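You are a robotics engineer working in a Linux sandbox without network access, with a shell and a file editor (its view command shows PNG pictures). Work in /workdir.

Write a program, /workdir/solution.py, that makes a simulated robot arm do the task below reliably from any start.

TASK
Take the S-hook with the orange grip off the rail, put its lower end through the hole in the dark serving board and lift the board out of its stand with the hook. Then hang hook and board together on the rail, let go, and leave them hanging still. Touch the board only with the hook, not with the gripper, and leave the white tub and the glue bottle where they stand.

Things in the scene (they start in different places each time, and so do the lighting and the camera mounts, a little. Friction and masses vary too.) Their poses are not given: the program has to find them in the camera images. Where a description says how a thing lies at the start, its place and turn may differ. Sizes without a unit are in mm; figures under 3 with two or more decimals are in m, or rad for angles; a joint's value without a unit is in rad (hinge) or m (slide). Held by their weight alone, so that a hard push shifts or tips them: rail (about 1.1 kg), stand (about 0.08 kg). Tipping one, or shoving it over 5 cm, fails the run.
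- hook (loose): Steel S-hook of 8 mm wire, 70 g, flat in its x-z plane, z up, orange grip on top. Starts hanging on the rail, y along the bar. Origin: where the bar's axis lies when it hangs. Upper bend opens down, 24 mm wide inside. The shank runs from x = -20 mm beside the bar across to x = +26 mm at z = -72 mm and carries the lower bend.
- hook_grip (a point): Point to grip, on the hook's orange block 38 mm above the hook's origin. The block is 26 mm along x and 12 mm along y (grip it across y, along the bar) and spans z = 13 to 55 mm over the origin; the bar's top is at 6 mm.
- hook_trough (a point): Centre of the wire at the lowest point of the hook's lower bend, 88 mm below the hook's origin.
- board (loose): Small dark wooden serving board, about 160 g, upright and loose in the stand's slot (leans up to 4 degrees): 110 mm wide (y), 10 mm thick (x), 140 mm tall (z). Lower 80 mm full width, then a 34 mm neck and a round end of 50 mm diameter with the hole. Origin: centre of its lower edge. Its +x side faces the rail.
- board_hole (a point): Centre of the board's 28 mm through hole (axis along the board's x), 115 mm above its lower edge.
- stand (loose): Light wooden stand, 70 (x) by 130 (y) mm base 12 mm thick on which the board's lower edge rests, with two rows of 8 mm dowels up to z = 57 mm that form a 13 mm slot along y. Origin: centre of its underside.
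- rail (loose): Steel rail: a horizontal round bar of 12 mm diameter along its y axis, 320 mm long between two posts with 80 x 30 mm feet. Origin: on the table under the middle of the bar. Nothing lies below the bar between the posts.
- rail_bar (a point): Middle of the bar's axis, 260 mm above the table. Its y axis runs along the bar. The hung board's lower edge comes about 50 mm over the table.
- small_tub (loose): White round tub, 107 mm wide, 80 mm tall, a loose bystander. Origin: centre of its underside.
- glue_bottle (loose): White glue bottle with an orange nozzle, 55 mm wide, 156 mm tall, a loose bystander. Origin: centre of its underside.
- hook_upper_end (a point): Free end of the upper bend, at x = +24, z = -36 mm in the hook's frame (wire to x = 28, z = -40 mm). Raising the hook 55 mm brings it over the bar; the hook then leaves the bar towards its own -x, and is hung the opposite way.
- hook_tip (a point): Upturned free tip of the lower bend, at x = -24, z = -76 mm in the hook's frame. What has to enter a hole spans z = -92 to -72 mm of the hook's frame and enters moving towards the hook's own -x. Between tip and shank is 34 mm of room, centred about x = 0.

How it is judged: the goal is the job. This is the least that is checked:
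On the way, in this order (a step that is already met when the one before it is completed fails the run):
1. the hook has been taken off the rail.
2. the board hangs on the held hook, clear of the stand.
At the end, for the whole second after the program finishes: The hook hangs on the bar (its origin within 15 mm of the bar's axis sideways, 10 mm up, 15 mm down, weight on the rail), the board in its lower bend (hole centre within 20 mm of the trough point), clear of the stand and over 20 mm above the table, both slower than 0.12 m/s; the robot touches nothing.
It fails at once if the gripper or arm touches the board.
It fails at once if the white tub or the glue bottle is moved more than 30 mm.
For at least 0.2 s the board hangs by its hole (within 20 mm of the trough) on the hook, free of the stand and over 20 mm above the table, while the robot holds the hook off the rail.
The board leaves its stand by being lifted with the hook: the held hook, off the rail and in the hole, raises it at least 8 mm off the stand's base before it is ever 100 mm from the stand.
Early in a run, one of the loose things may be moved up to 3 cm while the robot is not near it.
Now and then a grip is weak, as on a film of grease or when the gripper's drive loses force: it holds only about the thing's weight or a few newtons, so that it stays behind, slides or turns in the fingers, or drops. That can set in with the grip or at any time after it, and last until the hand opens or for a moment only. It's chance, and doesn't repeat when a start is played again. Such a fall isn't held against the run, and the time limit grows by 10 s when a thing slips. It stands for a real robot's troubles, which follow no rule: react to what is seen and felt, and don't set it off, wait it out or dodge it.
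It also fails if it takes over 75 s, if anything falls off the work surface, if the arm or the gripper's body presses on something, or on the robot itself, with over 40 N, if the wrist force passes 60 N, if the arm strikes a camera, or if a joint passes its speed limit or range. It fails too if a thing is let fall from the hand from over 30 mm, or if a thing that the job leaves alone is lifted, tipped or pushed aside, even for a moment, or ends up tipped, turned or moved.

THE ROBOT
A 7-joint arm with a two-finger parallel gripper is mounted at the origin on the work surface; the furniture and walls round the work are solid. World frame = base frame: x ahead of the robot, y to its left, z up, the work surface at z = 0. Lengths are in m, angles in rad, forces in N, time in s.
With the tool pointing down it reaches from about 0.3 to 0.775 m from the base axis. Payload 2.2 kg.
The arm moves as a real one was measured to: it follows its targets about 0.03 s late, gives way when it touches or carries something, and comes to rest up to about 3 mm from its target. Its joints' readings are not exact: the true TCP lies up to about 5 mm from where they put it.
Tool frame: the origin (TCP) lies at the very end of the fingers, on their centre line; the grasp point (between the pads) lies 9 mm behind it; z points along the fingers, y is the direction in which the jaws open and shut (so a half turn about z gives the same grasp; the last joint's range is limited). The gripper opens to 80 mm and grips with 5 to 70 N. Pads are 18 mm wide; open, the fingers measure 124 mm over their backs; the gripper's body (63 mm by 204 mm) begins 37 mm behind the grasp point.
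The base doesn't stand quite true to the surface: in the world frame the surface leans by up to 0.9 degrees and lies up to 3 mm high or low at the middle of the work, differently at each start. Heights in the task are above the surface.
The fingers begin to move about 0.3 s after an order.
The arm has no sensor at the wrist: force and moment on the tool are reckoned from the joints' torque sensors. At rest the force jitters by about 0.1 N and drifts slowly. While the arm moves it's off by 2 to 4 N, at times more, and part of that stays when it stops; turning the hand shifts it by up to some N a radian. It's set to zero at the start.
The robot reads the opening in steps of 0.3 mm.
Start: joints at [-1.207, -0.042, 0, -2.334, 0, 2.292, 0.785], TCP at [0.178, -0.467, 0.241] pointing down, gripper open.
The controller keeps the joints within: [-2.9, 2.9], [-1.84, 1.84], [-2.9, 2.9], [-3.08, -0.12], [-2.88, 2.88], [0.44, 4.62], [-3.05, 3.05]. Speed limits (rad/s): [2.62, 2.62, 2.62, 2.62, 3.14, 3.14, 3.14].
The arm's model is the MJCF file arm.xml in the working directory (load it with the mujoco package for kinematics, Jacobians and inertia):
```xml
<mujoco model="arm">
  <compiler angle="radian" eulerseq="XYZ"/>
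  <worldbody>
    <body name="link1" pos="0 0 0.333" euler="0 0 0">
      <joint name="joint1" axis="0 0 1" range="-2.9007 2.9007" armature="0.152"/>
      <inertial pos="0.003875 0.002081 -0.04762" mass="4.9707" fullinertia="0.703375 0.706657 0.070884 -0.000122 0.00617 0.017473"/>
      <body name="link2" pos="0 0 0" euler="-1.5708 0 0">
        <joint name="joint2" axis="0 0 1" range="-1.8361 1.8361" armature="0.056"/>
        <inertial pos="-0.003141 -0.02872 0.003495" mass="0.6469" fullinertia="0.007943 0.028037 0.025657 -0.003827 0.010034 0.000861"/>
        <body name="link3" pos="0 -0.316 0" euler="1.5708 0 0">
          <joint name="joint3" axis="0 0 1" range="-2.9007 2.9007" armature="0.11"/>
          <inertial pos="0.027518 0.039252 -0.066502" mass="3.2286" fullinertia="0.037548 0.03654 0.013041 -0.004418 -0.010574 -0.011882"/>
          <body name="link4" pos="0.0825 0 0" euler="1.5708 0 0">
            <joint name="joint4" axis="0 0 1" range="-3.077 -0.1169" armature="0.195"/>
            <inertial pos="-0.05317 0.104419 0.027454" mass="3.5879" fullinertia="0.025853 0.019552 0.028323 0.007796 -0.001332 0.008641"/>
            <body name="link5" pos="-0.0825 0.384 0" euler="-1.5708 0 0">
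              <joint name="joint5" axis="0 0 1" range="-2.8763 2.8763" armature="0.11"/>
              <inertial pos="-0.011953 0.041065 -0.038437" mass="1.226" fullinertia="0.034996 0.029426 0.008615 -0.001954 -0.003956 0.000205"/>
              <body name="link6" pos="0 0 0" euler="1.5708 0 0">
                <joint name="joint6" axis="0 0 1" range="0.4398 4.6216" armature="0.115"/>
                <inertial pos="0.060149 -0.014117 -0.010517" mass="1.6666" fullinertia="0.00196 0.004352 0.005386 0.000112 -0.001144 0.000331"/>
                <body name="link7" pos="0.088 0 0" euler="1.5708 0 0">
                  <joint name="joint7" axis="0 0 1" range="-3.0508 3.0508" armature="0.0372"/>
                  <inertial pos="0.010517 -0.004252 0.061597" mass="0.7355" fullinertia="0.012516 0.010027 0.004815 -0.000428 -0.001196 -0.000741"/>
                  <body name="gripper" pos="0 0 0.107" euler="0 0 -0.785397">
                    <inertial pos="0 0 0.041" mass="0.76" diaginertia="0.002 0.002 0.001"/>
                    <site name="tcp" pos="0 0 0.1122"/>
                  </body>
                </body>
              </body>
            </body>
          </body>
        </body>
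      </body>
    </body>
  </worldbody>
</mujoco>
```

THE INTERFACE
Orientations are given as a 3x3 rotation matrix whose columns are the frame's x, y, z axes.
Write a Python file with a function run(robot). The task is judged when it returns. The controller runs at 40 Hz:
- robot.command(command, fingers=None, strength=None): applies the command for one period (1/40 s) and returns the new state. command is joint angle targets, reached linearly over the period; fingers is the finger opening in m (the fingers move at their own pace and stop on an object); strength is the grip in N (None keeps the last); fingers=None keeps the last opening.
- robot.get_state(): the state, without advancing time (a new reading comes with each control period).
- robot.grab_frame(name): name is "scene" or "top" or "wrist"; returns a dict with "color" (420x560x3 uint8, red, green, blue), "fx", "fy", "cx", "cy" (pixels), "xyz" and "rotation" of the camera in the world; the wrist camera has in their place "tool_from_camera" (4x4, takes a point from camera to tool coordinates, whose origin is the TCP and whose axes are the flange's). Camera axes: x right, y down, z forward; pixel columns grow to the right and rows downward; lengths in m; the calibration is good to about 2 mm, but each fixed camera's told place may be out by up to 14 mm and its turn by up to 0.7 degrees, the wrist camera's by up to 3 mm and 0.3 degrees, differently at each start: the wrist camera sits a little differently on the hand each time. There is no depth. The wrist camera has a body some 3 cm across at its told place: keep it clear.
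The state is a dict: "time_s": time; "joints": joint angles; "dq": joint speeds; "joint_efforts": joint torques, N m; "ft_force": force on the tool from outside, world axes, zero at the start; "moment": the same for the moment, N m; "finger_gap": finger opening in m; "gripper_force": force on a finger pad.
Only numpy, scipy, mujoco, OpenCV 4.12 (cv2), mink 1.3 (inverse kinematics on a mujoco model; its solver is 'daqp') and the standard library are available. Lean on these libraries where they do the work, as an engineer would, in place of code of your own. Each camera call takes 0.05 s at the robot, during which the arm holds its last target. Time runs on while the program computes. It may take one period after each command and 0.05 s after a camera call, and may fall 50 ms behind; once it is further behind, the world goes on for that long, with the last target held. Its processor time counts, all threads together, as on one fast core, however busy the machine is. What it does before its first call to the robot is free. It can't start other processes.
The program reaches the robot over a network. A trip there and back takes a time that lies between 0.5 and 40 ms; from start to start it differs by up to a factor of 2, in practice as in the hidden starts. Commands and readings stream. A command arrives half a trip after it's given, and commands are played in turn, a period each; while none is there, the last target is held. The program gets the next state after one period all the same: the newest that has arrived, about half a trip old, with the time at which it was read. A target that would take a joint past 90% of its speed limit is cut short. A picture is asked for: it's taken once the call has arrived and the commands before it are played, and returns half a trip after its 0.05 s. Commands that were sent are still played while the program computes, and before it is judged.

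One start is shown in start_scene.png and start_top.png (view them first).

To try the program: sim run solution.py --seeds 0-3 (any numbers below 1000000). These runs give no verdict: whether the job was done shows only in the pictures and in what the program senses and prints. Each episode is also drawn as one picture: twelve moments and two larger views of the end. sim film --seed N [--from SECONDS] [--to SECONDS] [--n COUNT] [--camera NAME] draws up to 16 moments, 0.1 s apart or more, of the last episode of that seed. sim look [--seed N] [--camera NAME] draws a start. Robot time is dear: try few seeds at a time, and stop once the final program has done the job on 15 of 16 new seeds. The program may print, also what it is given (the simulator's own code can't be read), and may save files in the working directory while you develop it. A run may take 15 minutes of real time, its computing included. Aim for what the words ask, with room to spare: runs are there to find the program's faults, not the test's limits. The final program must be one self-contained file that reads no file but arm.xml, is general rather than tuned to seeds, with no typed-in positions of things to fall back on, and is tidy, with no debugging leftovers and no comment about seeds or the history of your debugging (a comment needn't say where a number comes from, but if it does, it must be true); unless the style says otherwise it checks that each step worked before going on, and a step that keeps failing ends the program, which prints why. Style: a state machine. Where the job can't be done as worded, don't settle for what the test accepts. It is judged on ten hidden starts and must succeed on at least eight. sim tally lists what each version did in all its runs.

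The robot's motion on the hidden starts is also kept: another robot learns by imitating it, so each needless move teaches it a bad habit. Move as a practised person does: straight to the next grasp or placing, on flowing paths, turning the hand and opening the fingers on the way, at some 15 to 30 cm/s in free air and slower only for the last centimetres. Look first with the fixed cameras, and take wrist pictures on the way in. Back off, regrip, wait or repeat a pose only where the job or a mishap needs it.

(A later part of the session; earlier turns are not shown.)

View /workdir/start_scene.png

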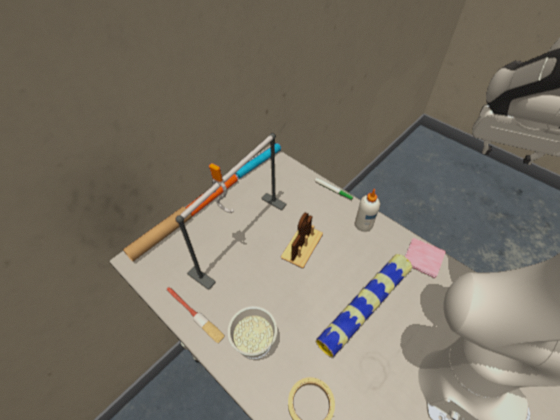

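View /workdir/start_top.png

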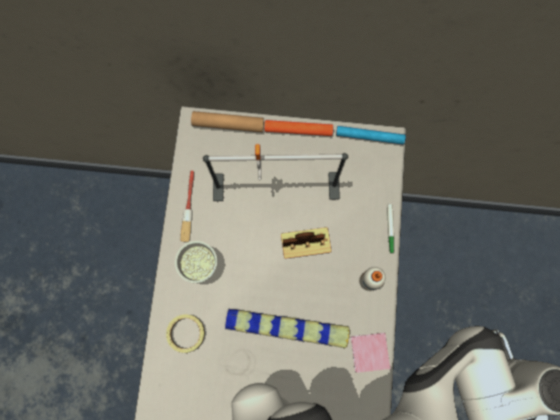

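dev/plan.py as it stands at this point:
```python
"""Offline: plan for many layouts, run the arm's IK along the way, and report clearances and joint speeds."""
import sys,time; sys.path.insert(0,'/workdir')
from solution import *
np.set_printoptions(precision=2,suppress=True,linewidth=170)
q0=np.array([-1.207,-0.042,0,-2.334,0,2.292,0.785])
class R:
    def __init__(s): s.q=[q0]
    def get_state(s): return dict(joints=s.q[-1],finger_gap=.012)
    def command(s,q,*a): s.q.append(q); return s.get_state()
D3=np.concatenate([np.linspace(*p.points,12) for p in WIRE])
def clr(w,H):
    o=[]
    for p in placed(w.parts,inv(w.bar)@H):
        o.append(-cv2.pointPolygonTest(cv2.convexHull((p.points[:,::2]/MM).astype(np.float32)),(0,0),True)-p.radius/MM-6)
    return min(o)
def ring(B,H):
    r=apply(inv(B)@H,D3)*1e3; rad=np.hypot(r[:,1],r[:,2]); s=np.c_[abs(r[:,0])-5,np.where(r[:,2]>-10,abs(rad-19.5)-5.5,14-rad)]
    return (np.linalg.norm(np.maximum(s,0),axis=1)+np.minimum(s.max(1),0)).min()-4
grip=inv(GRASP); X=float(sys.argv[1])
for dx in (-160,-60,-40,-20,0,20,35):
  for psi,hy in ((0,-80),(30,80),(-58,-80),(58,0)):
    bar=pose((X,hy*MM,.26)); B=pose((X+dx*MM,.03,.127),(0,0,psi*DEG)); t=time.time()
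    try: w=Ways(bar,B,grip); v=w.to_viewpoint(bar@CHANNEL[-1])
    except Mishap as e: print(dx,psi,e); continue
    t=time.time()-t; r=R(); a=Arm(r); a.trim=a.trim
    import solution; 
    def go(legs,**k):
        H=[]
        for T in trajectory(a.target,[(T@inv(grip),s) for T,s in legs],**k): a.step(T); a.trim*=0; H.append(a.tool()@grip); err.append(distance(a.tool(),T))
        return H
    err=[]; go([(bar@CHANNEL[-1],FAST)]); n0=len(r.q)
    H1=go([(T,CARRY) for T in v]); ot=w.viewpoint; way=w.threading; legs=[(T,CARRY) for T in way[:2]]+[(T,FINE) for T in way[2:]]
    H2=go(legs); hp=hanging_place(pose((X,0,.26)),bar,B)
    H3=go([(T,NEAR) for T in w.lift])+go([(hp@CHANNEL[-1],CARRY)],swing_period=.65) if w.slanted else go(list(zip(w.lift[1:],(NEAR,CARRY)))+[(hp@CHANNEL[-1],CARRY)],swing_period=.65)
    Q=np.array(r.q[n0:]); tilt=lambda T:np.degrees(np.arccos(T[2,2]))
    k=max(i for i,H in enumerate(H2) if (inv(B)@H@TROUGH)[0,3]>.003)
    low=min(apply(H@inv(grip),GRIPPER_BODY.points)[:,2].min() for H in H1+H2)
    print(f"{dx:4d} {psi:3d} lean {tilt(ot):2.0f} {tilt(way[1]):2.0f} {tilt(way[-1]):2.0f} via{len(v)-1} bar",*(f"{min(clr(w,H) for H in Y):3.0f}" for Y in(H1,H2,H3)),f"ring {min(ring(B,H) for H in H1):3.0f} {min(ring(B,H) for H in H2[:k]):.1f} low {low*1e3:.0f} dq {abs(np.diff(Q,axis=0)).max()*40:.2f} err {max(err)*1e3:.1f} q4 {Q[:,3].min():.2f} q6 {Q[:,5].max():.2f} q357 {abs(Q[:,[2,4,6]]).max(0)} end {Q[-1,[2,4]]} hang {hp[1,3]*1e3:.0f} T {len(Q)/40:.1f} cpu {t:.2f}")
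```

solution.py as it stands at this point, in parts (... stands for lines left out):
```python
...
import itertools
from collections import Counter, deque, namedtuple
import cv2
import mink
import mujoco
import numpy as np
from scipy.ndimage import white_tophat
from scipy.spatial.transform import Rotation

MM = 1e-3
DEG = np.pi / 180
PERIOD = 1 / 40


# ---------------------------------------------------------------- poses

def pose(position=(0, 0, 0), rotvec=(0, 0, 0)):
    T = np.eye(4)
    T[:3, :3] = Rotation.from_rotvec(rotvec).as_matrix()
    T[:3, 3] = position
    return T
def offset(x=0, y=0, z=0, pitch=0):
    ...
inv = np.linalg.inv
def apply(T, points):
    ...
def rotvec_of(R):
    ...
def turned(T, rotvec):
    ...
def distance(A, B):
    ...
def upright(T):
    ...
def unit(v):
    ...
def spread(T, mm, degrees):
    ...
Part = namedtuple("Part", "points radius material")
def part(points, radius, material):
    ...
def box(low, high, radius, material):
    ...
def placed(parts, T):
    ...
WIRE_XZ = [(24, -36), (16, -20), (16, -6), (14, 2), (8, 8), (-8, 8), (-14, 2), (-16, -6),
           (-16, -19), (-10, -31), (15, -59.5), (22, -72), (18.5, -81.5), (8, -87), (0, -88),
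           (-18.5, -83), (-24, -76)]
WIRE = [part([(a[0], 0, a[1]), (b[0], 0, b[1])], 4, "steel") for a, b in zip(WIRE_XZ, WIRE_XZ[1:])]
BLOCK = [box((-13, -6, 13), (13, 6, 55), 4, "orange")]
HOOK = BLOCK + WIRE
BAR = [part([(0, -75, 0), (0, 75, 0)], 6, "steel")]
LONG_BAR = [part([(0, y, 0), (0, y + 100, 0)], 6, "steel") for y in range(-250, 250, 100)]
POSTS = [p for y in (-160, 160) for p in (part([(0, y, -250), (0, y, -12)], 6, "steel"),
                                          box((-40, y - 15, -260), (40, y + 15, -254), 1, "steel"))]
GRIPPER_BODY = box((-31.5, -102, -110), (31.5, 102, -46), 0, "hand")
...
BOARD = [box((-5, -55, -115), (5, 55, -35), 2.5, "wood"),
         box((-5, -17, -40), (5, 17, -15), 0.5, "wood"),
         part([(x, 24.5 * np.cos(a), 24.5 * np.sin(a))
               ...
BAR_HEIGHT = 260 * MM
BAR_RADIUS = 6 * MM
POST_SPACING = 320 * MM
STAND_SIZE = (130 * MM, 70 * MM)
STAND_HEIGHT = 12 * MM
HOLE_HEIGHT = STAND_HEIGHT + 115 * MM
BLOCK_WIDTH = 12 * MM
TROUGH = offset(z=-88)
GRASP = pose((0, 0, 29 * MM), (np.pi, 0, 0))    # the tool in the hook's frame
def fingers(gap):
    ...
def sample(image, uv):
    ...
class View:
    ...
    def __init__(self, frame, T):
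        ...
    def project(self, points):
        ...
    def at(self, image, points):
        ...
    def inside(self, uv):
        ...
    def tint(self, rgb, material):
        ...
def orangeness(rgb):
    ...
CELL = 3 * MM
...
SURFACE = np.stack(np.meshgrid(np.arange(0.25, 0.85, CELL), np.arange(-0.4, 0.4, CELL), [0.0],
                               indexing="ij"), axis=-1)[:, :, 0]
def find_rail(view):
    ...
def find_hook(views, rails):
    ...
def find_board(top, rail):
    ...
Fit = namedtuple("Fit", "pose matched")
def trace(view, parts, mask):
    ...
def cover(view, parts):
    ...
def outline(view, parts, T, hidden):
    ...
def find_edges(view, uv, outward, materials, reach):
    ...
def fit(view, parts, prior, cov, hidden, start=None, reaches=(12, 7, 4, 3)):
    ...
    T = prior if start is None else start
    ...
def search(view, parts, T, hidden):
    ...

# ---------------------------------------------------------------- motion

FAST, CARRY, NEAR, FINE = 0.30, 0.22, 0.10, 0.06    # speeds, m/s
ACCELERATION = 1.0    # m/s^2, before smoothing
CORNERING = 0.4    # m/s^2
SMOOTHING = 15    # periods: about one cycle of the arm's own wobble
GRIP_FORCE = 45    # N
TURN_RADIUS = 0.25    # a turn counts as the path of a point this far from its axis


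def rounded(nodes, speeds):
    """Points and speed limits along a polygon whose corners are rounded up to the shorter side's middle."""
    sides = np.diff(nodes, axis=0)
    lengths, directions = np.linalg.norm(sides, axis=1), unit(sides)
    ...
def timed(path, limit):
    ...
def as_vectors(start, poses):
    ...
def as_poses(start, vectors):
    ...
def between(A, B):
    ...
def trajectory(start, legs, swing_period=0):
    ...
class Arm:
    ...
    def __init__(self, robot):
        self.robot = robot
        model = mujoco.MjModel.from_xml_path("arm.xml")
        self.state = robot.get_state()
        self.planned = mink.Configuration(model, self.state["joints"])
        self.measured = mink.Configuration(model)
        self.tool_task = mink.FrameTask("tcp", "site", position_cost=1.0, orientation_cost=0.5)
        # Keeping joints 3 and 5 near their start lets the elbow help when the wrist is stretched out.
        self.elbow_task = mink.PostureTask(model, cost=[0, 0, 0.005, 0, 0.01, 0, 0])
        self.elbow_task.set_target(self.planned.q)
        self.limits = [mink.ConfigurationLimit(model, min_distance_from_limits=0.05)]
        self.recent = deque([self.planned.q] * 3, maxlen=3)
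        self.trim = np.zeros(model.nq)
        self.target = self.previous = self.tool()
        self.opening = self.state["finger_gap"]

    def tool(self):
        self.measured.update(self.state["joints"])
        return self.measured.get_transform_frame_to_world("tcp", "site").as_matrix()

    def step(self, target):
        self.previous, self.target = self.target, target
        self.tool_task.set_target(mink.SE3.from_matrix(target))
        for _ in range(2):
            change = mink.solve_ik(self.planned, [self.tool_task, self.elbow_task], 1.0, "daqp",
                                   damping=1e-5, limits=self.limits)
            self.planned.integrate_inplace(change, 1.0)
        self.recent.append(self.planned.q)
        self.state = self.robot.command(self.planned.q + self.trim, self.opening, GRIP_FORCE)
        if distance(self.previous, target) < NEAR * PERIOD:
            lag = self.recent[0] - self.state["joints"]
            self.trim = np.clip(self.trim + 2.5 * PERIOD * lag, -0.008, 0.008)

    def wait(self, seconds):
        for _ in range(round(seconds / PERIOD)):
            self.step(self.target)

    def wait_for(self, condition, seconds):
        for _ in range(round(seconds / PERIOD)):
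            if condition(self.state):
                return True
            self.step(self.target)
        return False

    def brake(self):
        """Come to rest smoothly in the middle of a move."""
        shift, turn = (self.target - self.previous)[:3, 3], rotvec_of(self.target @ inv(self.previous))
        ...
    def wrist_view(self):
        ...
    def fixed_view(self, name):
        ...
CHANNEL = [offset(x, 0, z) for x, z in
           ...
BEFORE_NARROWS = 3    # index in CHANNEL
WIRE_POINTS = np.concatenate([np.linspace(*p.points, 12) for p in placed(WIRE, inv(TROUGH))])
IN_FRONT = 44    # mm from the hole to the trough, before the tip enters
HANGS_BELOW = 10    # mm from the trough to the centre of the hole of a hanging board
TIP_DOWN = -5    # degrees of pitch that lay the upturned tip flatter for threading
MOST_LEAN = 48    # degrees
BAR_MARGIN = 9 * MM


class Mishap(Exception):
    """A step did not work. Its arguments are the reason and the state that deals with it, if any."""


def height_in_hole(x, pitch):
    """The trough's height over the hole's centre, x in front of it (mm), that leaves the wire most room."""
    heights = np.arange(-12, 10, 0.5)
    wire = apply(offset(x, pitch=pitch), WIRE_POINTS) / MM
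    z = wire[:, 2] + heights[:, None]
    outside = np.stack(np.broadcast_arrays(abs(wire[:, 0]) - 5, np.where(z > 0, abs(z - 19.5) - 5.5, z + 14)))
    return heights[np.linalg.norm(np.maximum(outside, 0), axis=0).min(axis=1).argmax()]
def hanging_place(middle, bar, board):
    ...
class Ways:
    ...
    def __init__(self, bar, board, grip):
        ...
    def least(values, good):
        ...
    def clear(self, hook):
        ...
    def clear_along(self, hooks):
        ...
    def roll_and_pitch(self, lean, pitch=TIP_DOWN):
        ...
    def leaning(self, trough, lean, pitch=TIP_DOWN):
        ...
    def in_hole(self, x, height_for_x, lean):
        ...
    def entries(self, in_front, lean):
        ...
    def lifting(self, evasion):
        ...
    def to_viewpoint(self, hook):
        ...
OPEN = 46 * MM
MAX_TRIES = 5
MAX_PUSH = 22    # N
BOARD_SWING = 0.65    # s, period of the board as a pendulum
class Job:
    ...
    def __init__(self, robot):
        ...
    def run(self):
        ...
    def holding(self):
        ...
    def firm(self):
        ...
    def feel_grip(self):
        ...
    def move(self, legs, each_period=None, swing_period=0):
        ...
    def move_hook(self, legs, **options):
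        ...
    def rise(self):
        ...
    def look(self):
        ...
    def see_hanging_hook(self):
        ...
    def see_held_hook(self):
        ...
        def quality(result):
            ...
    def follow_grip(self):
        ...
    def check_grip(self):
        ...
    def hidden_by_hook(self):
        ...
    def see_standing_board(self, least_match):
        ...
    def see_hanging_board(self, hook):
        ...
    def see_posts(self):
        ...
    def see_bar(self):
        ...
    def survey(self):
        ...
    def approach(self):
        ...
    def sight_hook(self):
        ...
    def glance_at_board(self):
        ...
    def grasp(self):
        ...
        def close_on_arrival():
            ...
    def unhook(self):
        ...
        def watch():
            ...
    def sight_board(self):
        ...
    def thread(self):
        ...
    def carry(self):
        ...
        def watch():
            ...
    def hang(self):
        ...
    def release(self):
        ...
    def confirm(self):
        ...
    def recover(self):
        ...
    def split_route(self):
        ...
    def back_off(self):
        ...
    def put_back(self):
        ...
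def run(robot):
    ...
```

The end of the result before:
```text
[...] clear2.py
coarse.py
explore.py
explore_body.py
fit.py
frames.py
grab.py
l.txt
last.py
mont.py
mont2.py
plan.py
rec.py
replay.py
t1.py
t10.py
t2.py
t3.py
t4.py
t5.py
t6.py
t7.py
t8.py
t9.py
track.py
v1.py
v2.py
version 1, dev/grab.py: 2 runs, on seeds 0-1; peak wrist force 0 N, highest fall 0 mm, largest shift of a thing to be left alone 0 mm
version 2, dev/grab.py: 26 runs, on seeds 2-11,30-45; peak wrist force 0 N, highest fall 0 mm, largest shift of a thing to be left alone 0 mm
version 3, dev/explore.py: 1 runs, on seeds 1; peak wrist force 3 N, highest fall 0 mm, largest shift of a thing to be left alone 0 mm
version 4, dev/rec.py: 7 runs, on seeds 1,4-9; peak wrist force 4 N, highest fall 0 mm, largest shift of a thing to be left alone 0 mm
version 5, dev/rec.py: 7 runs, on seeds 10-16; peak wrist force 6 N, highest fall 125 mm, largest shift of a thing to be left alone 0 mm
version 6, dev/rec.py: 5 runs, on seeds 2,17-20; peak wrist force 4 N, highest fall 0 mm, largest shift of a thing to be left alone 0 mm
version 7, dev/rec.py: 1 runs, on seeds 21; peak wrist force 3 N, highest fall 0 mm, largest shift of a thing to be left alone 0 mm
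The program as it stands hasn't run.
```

```bash
cd /workdir && python dev/plan.py .53 | tail -14; cat dev/mont2.py; python - <<'E'
import pickle
d=pickle.load(open('data/start_0_954.pkl','rb')); print(type(d), d.keys() if isinstance(d,dict) else len(d))
E
```

```text
 -20 -58 lean 20 20 11 via0 bar  15  10  13 ring  47 6.7 low 243 dq 1.00 err 0.0 q4 -2.74 q6 2.82 q357 [0.23 0.14 2.  ] end [ 0. -0.] hang -79 T 8.5 cpu 0.04
 -20  58 lean 20 20 11 via0 bar  15  10  13 ring  45 6.7 low 243 dq 0.69 err 0.0 q4 -2.72 q6 2.83 q357 [0.12 0.09 0.79] end [ 0. -0.] hang -80 T 8.6 cpu 0.04
   0   0 lean 30 30 23 via1 bar  12   9  10 ring  41 5.1 low 254 dq 1.30 err 0.1 q4 -2.77 q6 3.11 q357 [0.18 0.08 0.91] end [ 0. -0.] hang -87 T 7.4 cpu 0.08
   0  30 lean 34 34 22 via1 bar  10  10  13 ring  43 5.8 low 224 dq 1.10 err 0.1 q4 -2.78 q6 3.22 q357 [0.24 0.05 0.95] end [ 0. -0.] hang -86 T 7.9 cpu 0.07
   0 -58 lean 30 30 18 via0 bar  11   9  10 ring  46 6.8 low 218 dq 1.01 err 0.2 q4 -2.84 q6 3.10 q357 [0.54 0.17 2.06] end [ 0. -0.] hang -79 T 8.7 cpu 0.06
   0  58 lean 30 30 18 via0 bar  11   9  10 ring  43 6.8 low 218 dq 0.69 err 0.1 q4 -2.82 q6 3.11 q357 [0.22 0.1  0.79] end [ 0. -0.] hang -71 T 8.7 cpu 0.05
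  20   0 lean 39 39 32 via1 bar  10  10  11 ring  41 3.9 low 241 dq 4.84 err 1.1 q4 -2.85 q6 3.36 q357 [0.77 0.29 0.92] end [-0. -0.] hang -87 T 7.7 cpu 0.09
  20  30 lean 41 41 29 via1 bar  10  10  11 ring  42 4.6 low 205 dq 2.40 err 0.4 q4 -2.84 q6 3.46 q357 [0.49 0.2  0.95] end [ 0. -0.] hang -73 T 8.2 cpu 0.07
  20 -58 lean 37 37 28 via1 bar  17   9  10 ring  45 5.5 low 196 dq 1.24 err 0.6 q4 -2.89 q6 3.35 q357 [1.05 0.16 2.12] end [ 0. -0.] hang -80 T 9.1 cpu 0.06
  20  58 lean 37 37 28 via1 bar  17   9  10 ring  44 5.6 low 196 dq 1.52 err 0.4 q4 -2.87 q6 3.36 q357 [0.59 0.11 0.79] end [ 0. -0.] hang -58 T 9.1 cpu 0.06
  35   0 lean 44 44 40 via1 bar   9  11   9 ring  42 2.9 low 231 dq 1.86 err 0.5 q4 -2.89 q6 3.54 q357 [0.43 0.33 0.89] end [ 0. -0.] hang -82 T 8.1 cpu 0.07
  35  30 lean 50 50 37 via1 bar  11  10   9 ring  38 3.3 low 180 dq 4.21 err 0.7 q4 -2.87 q6 3.78 q357 [0.65 0.34 0.95] end [ 0. -0.] hang -47 T 8.7 cpu 0.07
  35 -58 lean 43 43 37 via1 bar  14  12  15 ring  44 3.6 low 177 dq 114.35 err 93.5 q4 -2.91 q6 3.57 q357 [1.92 2.59 2.01] end [ 0. -0.] hang -80 T 9.3 cpu 0.07
  35  58 lean 43 43 37 via1 bar  14  12  14 ring  42 4.6 low 178 dq 10.21 err 1.9 q4 -2.89 q6 3.56 q357 [0.94 0.5  0.79] end [ 0. -0.] hang -49 T 9.3 cpu 0.07
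import sys; sys.path.insert(0,'/workdir')
import solution as S, pickle, glob, numpy as np, cv2
rows=[[],[]]
for k in sys.argv[1:]:
    d=pickle.load(open(glob.glob(f'/workdir/data/start_{k}_*')[0],'rb')); vs=[]
    for n in('top','scene'):
        T=S.pose(d[n]['xyz']); T[:3,:3]=d[n]['rotation']; vs.append(S.View(d[n],T))
    b=S.find_board(vs[0])
    for v,row,(x0,y0) in zip(vs,rows,((160,90),(140,110))):
        im=cv2.resize(v.rgb.astype(np.uint8)[...,::-1],None,fx=2,fy=2,interpolation=cv2.INTER_CUBIC); r=S.find_rail(v); h=S.find_hook([v])[1]
        for p in list(S.apply(r,[(0,y,z) for y in(-.16,.16) for z in(0,-.26)]))+[b[:3,3]]+([] if h is None else [S.apply(h,[0,0,.038])]): cv2.circle(im,tuple((v.project(p)*2).astype(int)),4,(0,255,0),1)
        row.append(im[2*y0:2*y0+480,2*x0:2*x0+490])
cv2.imwrite('/workdir/pics/fr.png',np.vstack([np.hstack(r) for r in rows]))
<class 'dict'> dict_keys(['scene', 'top', 'wrist', 'state'])
```

```bash
cd /workdir && python - <<'E'
s=open('solution.py').read()
s=s.replace('''        self.limits = [mink.ConfigurationLimit(model, min_distance_from_limits=0.05)]
''','''        most = {model.joint(k).name: JOINT_SPEED * PERIOD / IK_STEPS for k in range(model.njnt)}
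        self.limits = [mink.ConfigurationLimit(model, min_distance_from_limits=0.05),
                       mink.VelocityLimit(model, most)]
''')
old=s[s.index('    def step(self, target):'):s.index('    def wait(self, seconds):')]
new='''    def step(self, target):
        """To the next pose: in one period, or in several where the joints would turn too fast."""
        self.previous, self.target = self.target, target
        self.tool_task.set_target(mink.SE3.from_matrix(target))
        for _ in range(8):
            for _ in range(IK_STEPS):
                change = mink.solve_ik(self.planned, [self.tool_task, self.elbow_task], 1.0, "daqp",
                                       damping=1e-5, limits=self.limits)
                self.planned.integrate_inplace(change, 1.0)
            self.command()
            if np.linalg.norm(self.tool_task.compute_error(self.planned) * np.repeat((1, 0.2), 3)) < 1.5 * MM:
                return
        raise Mishap("the arm cannot reach that pose", None)

    def command(self):
        self.recent.append(self.planned.q)
        self.state = self.robot.command(self.planned.q + self.trim, self.opening, GRIP_FORCE)
        if distance(self.previous, self.target) < NEAR * PERIOD:
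            lag = self.recent[0] - self.state["joints"]
            self.trim = np.clip(self.trim + 2.5 * PERIOD * lag, -0.008, 0.008)

'''
s=s.replace(old,new)
s=s.replace('''GRIP_FORCE = 45    # N
''','''JOINT_SPEED = 1.6    # rad/s
IK_STEPS = 2    # a period
GRIP_FORCE = 45    # N
''')
m='''class Mishap(Exception):
    """A step did not work. Its arguments are the reason and the state that deals with it, if any."""


'''
s=s.replace(m,'')
s=s.replace('''PERIOD = 1 / 40


''','''PERIOD = 1 / 40


'''+m)
open('solution.py','w').write(s)
p=open('dev/plan.py').read()
p=p.replace("for T in trajectory(a.target,[(T@inv(grip),s) for T,s in legs],**k): a.step(T);","for T in trajectory(a.target,[(T@inv(grip),s) for T,s in legs],**k): step(T);")
p=p.replace("    import solution; \n","    def step(T):\n        try: a.step(T)\n        except Mishap as e: print('!',end='')\n")
open('dev/plan.py','w').write(p)
E
for x in .45 .53 .62; do python dev/plan.py $x | cut -c1-150 | tail -14; done
```

```bash
cd /workdir && cat > dev/starts.py <<'E'
import sys; sys.path.insert(0,'/workdir')
import solution as S, pickle, glob, numpy as np, time
import importlib.util
sp=importlib.util.spec_from_file_location('v2','/workdir/dev/v2.py'); V=importlib.util.module_from_spec(sp); sp.loader.exec_module(V)
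np.set_printoptions(precision=0,suppress=True,linewidth=170)
def loc(F,T):
    if T is None or F is None: return None
    D=S.inv(F)@T; return np.r_[D[:2,3]*1e3,S.rotvec_of(D)[2]/S.DEG]
for k in range(28):
    d=pickle.load(open(glob.glob(f'/workdir/data/start_{k}_*')[0],'rb')); vs=[]
    for n in('top','scene'):
        T=S.pose(d[n]['xyz']); T[:3,:3]=d[n]['rotation']; vs.append(S.View(d[n],T))
    t=time.process_time(); rails=[S.find_rail(v) for v in vs]; m,h=S.find_hook(vs,rails); b=S.find_board(vs[0],rails[0]); t=time.process_time()-t
    m2,h2=V.find_hook(vs); b2=V.find_board(vs[0])
    print(k,'rail',loc(np.eye(4),m),'hook',loc(m,h),'board',loc(m,b),'vs old',loc(h2,h),loc(b2,b),[r is not None for r in rails],f'{t:.2f}')
E
python dev/starts.py
```

```text
 -20 -58 lean 20 20 11 via0 bar  15  10  13 ring  47 6.7 low 243 dq 1.03 err 0.0 q4 -2.97 q6 2.80 q357 [0.19 0.06 1.97] end [ 0. -0.] hang -79 T 8.5 c
 -20  58 lean 20 20 11 via0 bar  15  10  13 ring  45 6.7 low 243 dq 0.63 err 0.0 q4 -2.95 q6 2.82 q357 [0.11 0.04 0.79] end [ 0. -0.] hang -80 T 8.6 c
   0   0 lean 30 30 23 via1 bar  12   9  10 ring  41 5.1 low 254 dq 1.24 err 0.1 q4 -3.00 q6 3.12 q357 [0.11 0.03 0.89] end [ 0. -0.] hang -87 T 7.4 c
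   0  30 lean 34 34 22 via1 bar  10  10  13 ring  43 5.8 low 224 dq 1.10 err 0.0 q4 -3.02 q6 3.22 q357 [0.17 0.04 0.98] end [ 0. -0.] hang -86 T 7.9 c
!!!!!!!!!!!!!!!!!!!!!!!!!!!!!!!!!!!!!!!   0 -58 lean 30 30 18 via0 bar  11   9  10 ring  46 6.8 low 218 dq 1.78 err 2.2 q4 -3.03 q6 3.08 q357 [0.29 0.
!!!!!!!!!!!!!!!!!   0  58 lean 30 30 18 via0 bar  11   9  10 ring  43 6.8 low 218 dq 1.92 err 2.1 q4 -3.03 q6 3.10 q357 [0.2  0.47 0.79] end [ 0. -0.]
!!!!!!!!!!!!!!!!!!!!!!!!!!!!!!!  20   0 lean 39 39 32 via1 bar   9   9  11 ring  41 3.9 low 241 dq 1.92 err 2.0 q4 -3.03 q6 3.40 q357 [0.23 0.8  0.9 ]
!!!!!!!!!!!!!!!!!!!!!!!!!!!!!!!!!!!!!!!!!!!!!!!!!!!!  20  30 lean 41 41 29 via1 bar  10  10  11 ring  43 4.6 low 205 dq 1.90 err 1.8 q4 -3.03 q6 3.49 
!!!!!!!!!!!!!!!!!!!!!!!!!!!!!!!!!!!!!!!!!!!!!!!!!!!!!!!!!!!  20 -58 lean 37 37 28 via1 bar  17   9  10 ring  45 5.7 low 196 dq 1.91 err 2.3 q4 -3.03 q
!!!!!!!!!!!!!!!!!!!!!!!!!!!!!!!!!!!!!!!!!!!!!!!!!!!!!!!!!  20  58 lean 37 37 28 via1 bar  17   9  10 ring  43 5.7 low 196 dq 1.91 err 2.1 q4 -3.03 q6 
!!!!!!!!!!!!!!!!!!!!!!!!!!!!!!!!!!!!!!!!!!!!!!!!!!!!!!!!!!!!!!!!!!!!!!!!!!!!!!!!!!!!!!  35   0 lean 44 44 40 via1 bar   8  10   9 ring  41 2.4 low 231
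!!!!!!!!!!!!!!!!  35  30 lean 50 50 37 via1 bar  10  10   9 ring  38 3.5 low 180 dq 1.92 err 1.9 q4 -3.03 q6 3.96 q357 [1.37 0.89 1.14] end [ 0. -0.] 
!!!!!!!!!!!!!!!!!!!!!!!!!!!!!!!!!!!!!!!!!!!!!!!!!!!!!!!!!  35 -58 lean 43 43 37 via1 bar  14  12  14 ring  43 4.9 low 177 dq 1.92 err 2.2 q4 -3.03 q6 
!!!!!!!!!!!!!!!!!!!!!!!!!!!!!!!!!!!!!!!!!!!!!!!!!!!!!!!!!!!!!!!!!!!!!!!!!!!!!!!!!!!!  35  58 lean 43 43 37 via1 bar  14  12  12 ring  42 5.2 low 177 d
 -20 -58 lean 20 20 11 via0 bar  15  10  13 ring  47 6.7 low 243 dq 1.00 err 0.0 q4 -2.74 q6 2.82 q357 [0.23 0.14 2.  ] end [ 0. -0.] hang -79 T 8.5 c
 -20  58 lean 20 20 11 via0 bar  15  10  13 ring  45 6.7 low 243 dq 0.69 err 0.0 q4 -2.72 q6 2.83 q357 [0.12 0.09 0.79] end [ 0. -0.] hang -80 T 8.6 c
   0   0 lean 30 30 23 via1 bar  12   9  10 ring  41 5.1 low 254 dq 1.30 err 0.1 q4 -2.77 q6 3.11 q357 [0.18 0.08 0.91] end [ 0. -0.] hang -87 T 7.4 c
   0  30 lean 34 34 22 via1 bar  10  10  13 ring  43 5.8 low 224 dq 1.38 err 0.1 q4 -2.78 q6 3.22 q357 [0.24 0.13 0.95] end [ 0. -0.] hang -86 T 7.9 c
   0 -58 lean 30 30 18 via0 bar  11   9  10 ring  46 6.8 low 218 dq 1.01 err 0.2 q4 -2.84 q6 3.10 q357 [0.54 0.17 2.06] end [ 0. -0.] hang -79 T 8.7 c
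   0  58 lean 30 30 18 via0 bar  11   9  10 ring  43 6.8 low 218 dq 0.69 err 0.1 q4 -2.82 q6 3.11 q357 [0.22 0.1  0.79] end [ 0. -0.] hang -71 T 8.7 c
  20   0 lean 39 39 32 via1 bar  10  10  11 ring  41 3.9 low 241 dq 1.92 err 2.0 q4 -2.85 q6 3.36 q357 [0.73 0.33 0.92] end [-0. -0.] hang -87 T 7.8 c
  20  30 lean 41 41 29 via1 bar  10  10  11 ring  42 4.6 low 205 dq 1.60 err 0.5 q4 -2.84 q6 3.46 q357 [0.48 0.21 0.95] end [ 0. -0.] hang -73 T 8.2 c
  20 -58 lean 37 37 28 via1 bar  17   9  10 ring  45 5.5 low 196 dq 1.24 err 0.6 q4 -2.89 q6 3.35 q357 [1.05 0.16 2.12] end [ 0. -0.] hang -80 T 9.1 c
  20  58 lean 37 37 28 via1 bar  17   9  10 ring  44 5.6 low 196 dq 1.46 err 0.4 q4 -2.87 q6 3.36 q357 [0.59 0.11 0.79] end [ 0. -0.] hang -58 T 9.1 c
  35   0 lean 44 44 40 via1 bar   9  11   9 ring  42 2.9 low 231 dq 1.60 err 0.5 q4 -2.89 q6 3.54 q357 [0.43 0.33 0.89] end [ 0. -0.] hang -82 T 8.1 c
  35  30 lean 50 50 37 via1 bar  11  10   9 ring  38 3.3 low 180 dq 1.60 err 0.9 q4 -2.87 q6 3.78 q357 [0.58 0.35 0.95] end [ 0. -0.] hang -47 T 8.7 c
!!!!!!!!!!!!!!!!!!!!!!!!!!!!!!!!!!!!!!!!!!!!!!!!!!!!!!!!!!!!!!!!!!!!!!!!!!!!!!!!!!!!!!!!  35 -58 lean 43 43 37 via1 bar  14  12  15 ring  44 3.7 low 1
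  35  58 lean 43 43 37 via1 bar  14  12  14 ring  42 4.6 low 178 dq 1.92 err 1.6 q4 -2.89 q6 3.56 q357 [0.87 0.58 0.79] end [ 0. -0.] hang -49 T 9.5 c
 -20 -58 lean 20 20 11 via0 bar  15  10  13 ring  47 6.7 low 243 dq 1.09 err 0.0 q4 -2.45 q6 2.78 q357 [0.13 0.19 2.  ] end [-0. -0.] hang -79 T 8.5 c
 -20  58 lean 20 20 11 via0 bar  15  10  13 ring  45 6.7 low 243 dq 0.77 err 0.0 q4 -2.44 q6 2.79 q357 [0.08 0.11 0.79] end [-0. -0.] hang -80 T 8.6 c
   0   0 lean 30 30 23 via1 bar  12   9  10 ring  41 5.1 low 254 dq 1.32 err 0.0 q4 -2.49 q6 3.04 q357 [0.12 0.09 0.89] end [-0. -0.] hang -87 T 7.4 c
   0  30 lean 34 34 22 via1 bar  10  10  13 ring  43 5.8 low 224 dq 1.07 err 0.1 q4 -2.50 q6 3.16 q357 [0.19 0.16 0.92] end [-0. -0.] hang -86 T 7.9 c
   0 -58 lean 30 30 18 via0 bar  11   9  10 ring  46 6.8 low 218 dq 1.60 err 0.3 q4 -2.55 q6 3.03 q357 [0.48 0.43 2.21] end [-0. -0.] hang -79 T 8.7 c
   0  58 lean 30 30 18 via0 bar  11   9  10 ring  43 6.8 low 218 dq 0.80 err 0.1 q4 -2.54 q6 3.06 q357 [0.22 0.15 0.79] end [-0. -0.] hang -71 T 8.7 c
  20   0 lean 39 39 32 via1 bar  10  10  11 ring  41 4.0 low 241 dq 1.80 err 1.5 q4 -2.57 q6 3.28 q357 [0.39 0.48 1.  ] end [-0. -0.] hang -87 T 7.8 c
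!!!!!!!!!!!!!!!!!!!!!!!!!!!!!!!!!!!!!!!!!!!!!!!!!!!!!!!!!!!!!!!!!!!!!!!!!!!!!!!!!!!  20  30 lean 41 41 29 via1 bar  10   9  11 ring  43 0.2 low 200 dq
  20 -58 lean 37 37 28 via1 bar  17  10  10 ring  45 5.0 low 196 dq 1.80 err 1.5 q4 -2.61 q6 3.28 q357 [2.29 0.28 2.11] end [-0. -0.] hang -80 T 9.4 c
  20  58 lean 37 37 28 via1 bar  17   9  10 ring  44 5.4 low 196 dq 1.92 err 1.7 q4 -2.58 q6 3.29 q357 [0.46 0.25 0.79] end [-0. -0.] hang -58 T 9.2 c
!!!!!  35   0 lean 44 44 40 via1 bar   9  11   9 ring  41 2.1 low 231 dq 1.92 err 2.2 q4 -2.61 q6 3.44 q357 [0.97 0.46 1.06] end [-0. -0.] hang -82 T 
!!!!!!!!!!!!!!!!!!!!!!!!!!!!!!!!!!!!!!!!!!!!!!!!!!!!!!!!!  35  30 lean 50 50 37 via1 bar  11  11   9 ring  39 3.5 low 180 dq 1.92 err 73.9 q4 -2.60 q6
  35 -58 lean 43 43 37 via1 bar  14  12  14 ring  44 5.1 low 178 dq 1.92 err 2.0 q4 -2.62 q6 3.46 q357 [2.23 0.38 2.31] end [-0. -0.] hang -80 T 9.9 c
  35  58 lean 43 43 37 via1 bar  14  12  13 ring  42 5.1 low 178 dq 1.60 err 1.0 q4 -2.61 q6 3.47 q357 [0.99 0.24 0.79] end [-0. -0.] hang -49 T 9.3 c
```

```text
0 rail [562.  23. -15.] hook [ 0. 68.  0.] board [-158.   49.   -9.] vs old [0. 0. 0.] [0. 0. 0.] [True, True] 0.20
1 rail [645.  57.  12.] hook [  0. -14.   0.] board [-172.  -11.    4.] vs old [ 0. -0.  0.] [0. 0. 0.] [True, True] 0.18
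2 rail [654.  71. -12.] hook [ 0. 36. -0.] board [-99. -30.  15.] vs old [ 0.  0. -0.] [ 0. -0. -0.] [True, True] 0.18
3 rail [673. -64.   2.] hook [  0. -10.   0.] board [-166.   84.   -2.] vs old [ 0. -0.  0.] [0. 0. 0.] [True, True] 0.17
4 rail [648. -29. -12.] hook [  0. -18.  -0.] board [-278.   97.   44.] vs old [ 0.  0. -0.] [ 0.  0. -0.] [True, True] 0.18
5 rail [600.  62.  -7.] hook [  0. -22.  -0.] board [-101.  -14.   -5.] vs old [ 0.  0. -0.] [ 0.  0. -0.] [True, True] 0.17
6 rail [574. -29.  -3.] hook [-0. 24.  0.] board [-149.  -80.   32.] vs old [0. 0. 0.] [ 0.  0. -0.] [True, True] 0.17
7 rail [548.  59.  -8.] hook [ 0. 64.  0.] board [-115.  -21.  -15.] vs old [0. 0. 0.] [-0.  0.  0.] [True, True] 0.16
8 rail [671.  40.   8.] hook [ -0. -18.   0.] board [-176.   62.  -29.] vs old [-0.  0.  0.] [-0. -0.  0.] [True, True] 0.18
9 rail [636.  12.   8.] hook [ 0. 72.  0.] board [-175.  -50.  -47.] vs old [ 0. -0.  0.] [0. 0. 0.] [True, True] 0.18
10 rail [636. -33. -11.] hook [  0. -64.   0.] board [-175.   12.  -20.] vs old [0. 0. 0.] [ 0. -0. -0.] [True, True] 0.18
11 rail [630. -45. -13.] hook [ 0. 76.  0.] board [-101.   40.   -6.] vs old [0. 0. 0.] [ 0.  0. -0.] [True, True] 0.18
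12 rail [654. -16.   1.] hook [  0. -82.  -0.] board [-116.    3.   27.] vs old [ 0.  0. -0.] [ 0.  0. -0.] [True, True] 0.18
13 rail [540. -20.  -5.] hook [ 0. 80.  0.] board [-32.  43.  31.] vs old [0. 0. 0.] [0. 0. 0.] [True, True] 0.18
14 rail [643.  55.  -8.] hook [ -0. -22.   0.] board [-123.   -5.   -3.] vs old [0. 0. 0.] [ 0.  0. -0.] [True, True] 0.18
15 rail [561. -49.   2.] hook [ 0. 62. -0.] board [-150.   61.   -6.] vs old [ 0.  0. -0.] [0. 0. 0.] [True, True] 0.18
16 rail [564. -24.  13.] hook [  0. -86.  -0.] board [ 30.  39. -56.] vs old [ 0. -0. -0.] [ 0.  4. -0.] [True, True] 0.18
17 rail [594.  64.   5.] hook [-0. 48. -0.] board [-171.  -13.    1.] vs old [ 0.  0. -0.] [ 0.  0. -0.] [True, True] 0.16
18 rail [602. -14.   6.] hook [-0. -8. -0.] board [-95. -40. -17.] vs old [-0. -0. -0.] [0. 0. 0.] [True, True] 0.17
19 rail [522. -14.  -3.] hook [0. 2. 0.] board [-100.  -14.   -2.] vs old [0. 0. 0.] [ 0.  0. -0.] [True, True] 0.17
20 rail [549. -16.   4.] hook [  0. -78.   0.] board [-8. 16. -0.] vs old [0. 0. 0.] [-0. -0. -0.] [True, True] 0.17
21 rail [574. -29.  -6.] hook [ 0. 48. -0.] board [-125.  -20.   19.] vs old [ 0.  0. -0.] [ 0. -0.  0.] [True, True] 0.16
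22 rail [555. -25.   9.] hook [  0. -26.   0.] board [-130.   97.   -9.] vs old [0. 0. 0.] [0. 0. 0.] [True, True] 0.16
23 rail [651. -23. -13.] hook [ 0. 72. -0.] board [-190.   13.  -18.] vs old [ 0.  0. -0.] [-0.  0.  0.] [True, True] 0.17
24 rail [580.  26.   5.] hook [ 0. 82. -0.] board [-158. -105.  -16.] vs old [-6. -4.  0.] [ 0.  0. -0.] [True, True] 0.20
25 rail [653. -93.   9.] hook [  0. -48.  -0.] board [-223.   25.   -2.] vs old [ 0. -0. -0.] [0. 0. 0.] [True, True] 0.17
26 rail [575.  55.   9.] hook [ 0. 48. -0.] board [-91.  94.  12.] vs old [ 0.  0. -0.] [0. 0. 0.] [True, True] 0.17
27 rail [595.  43.  14.] hook [ 0. 62.  0.] board [-93.  64. -21.] vs old [0. 0. 0.] [-0.  0.  0.] [True, True] 0.12
```

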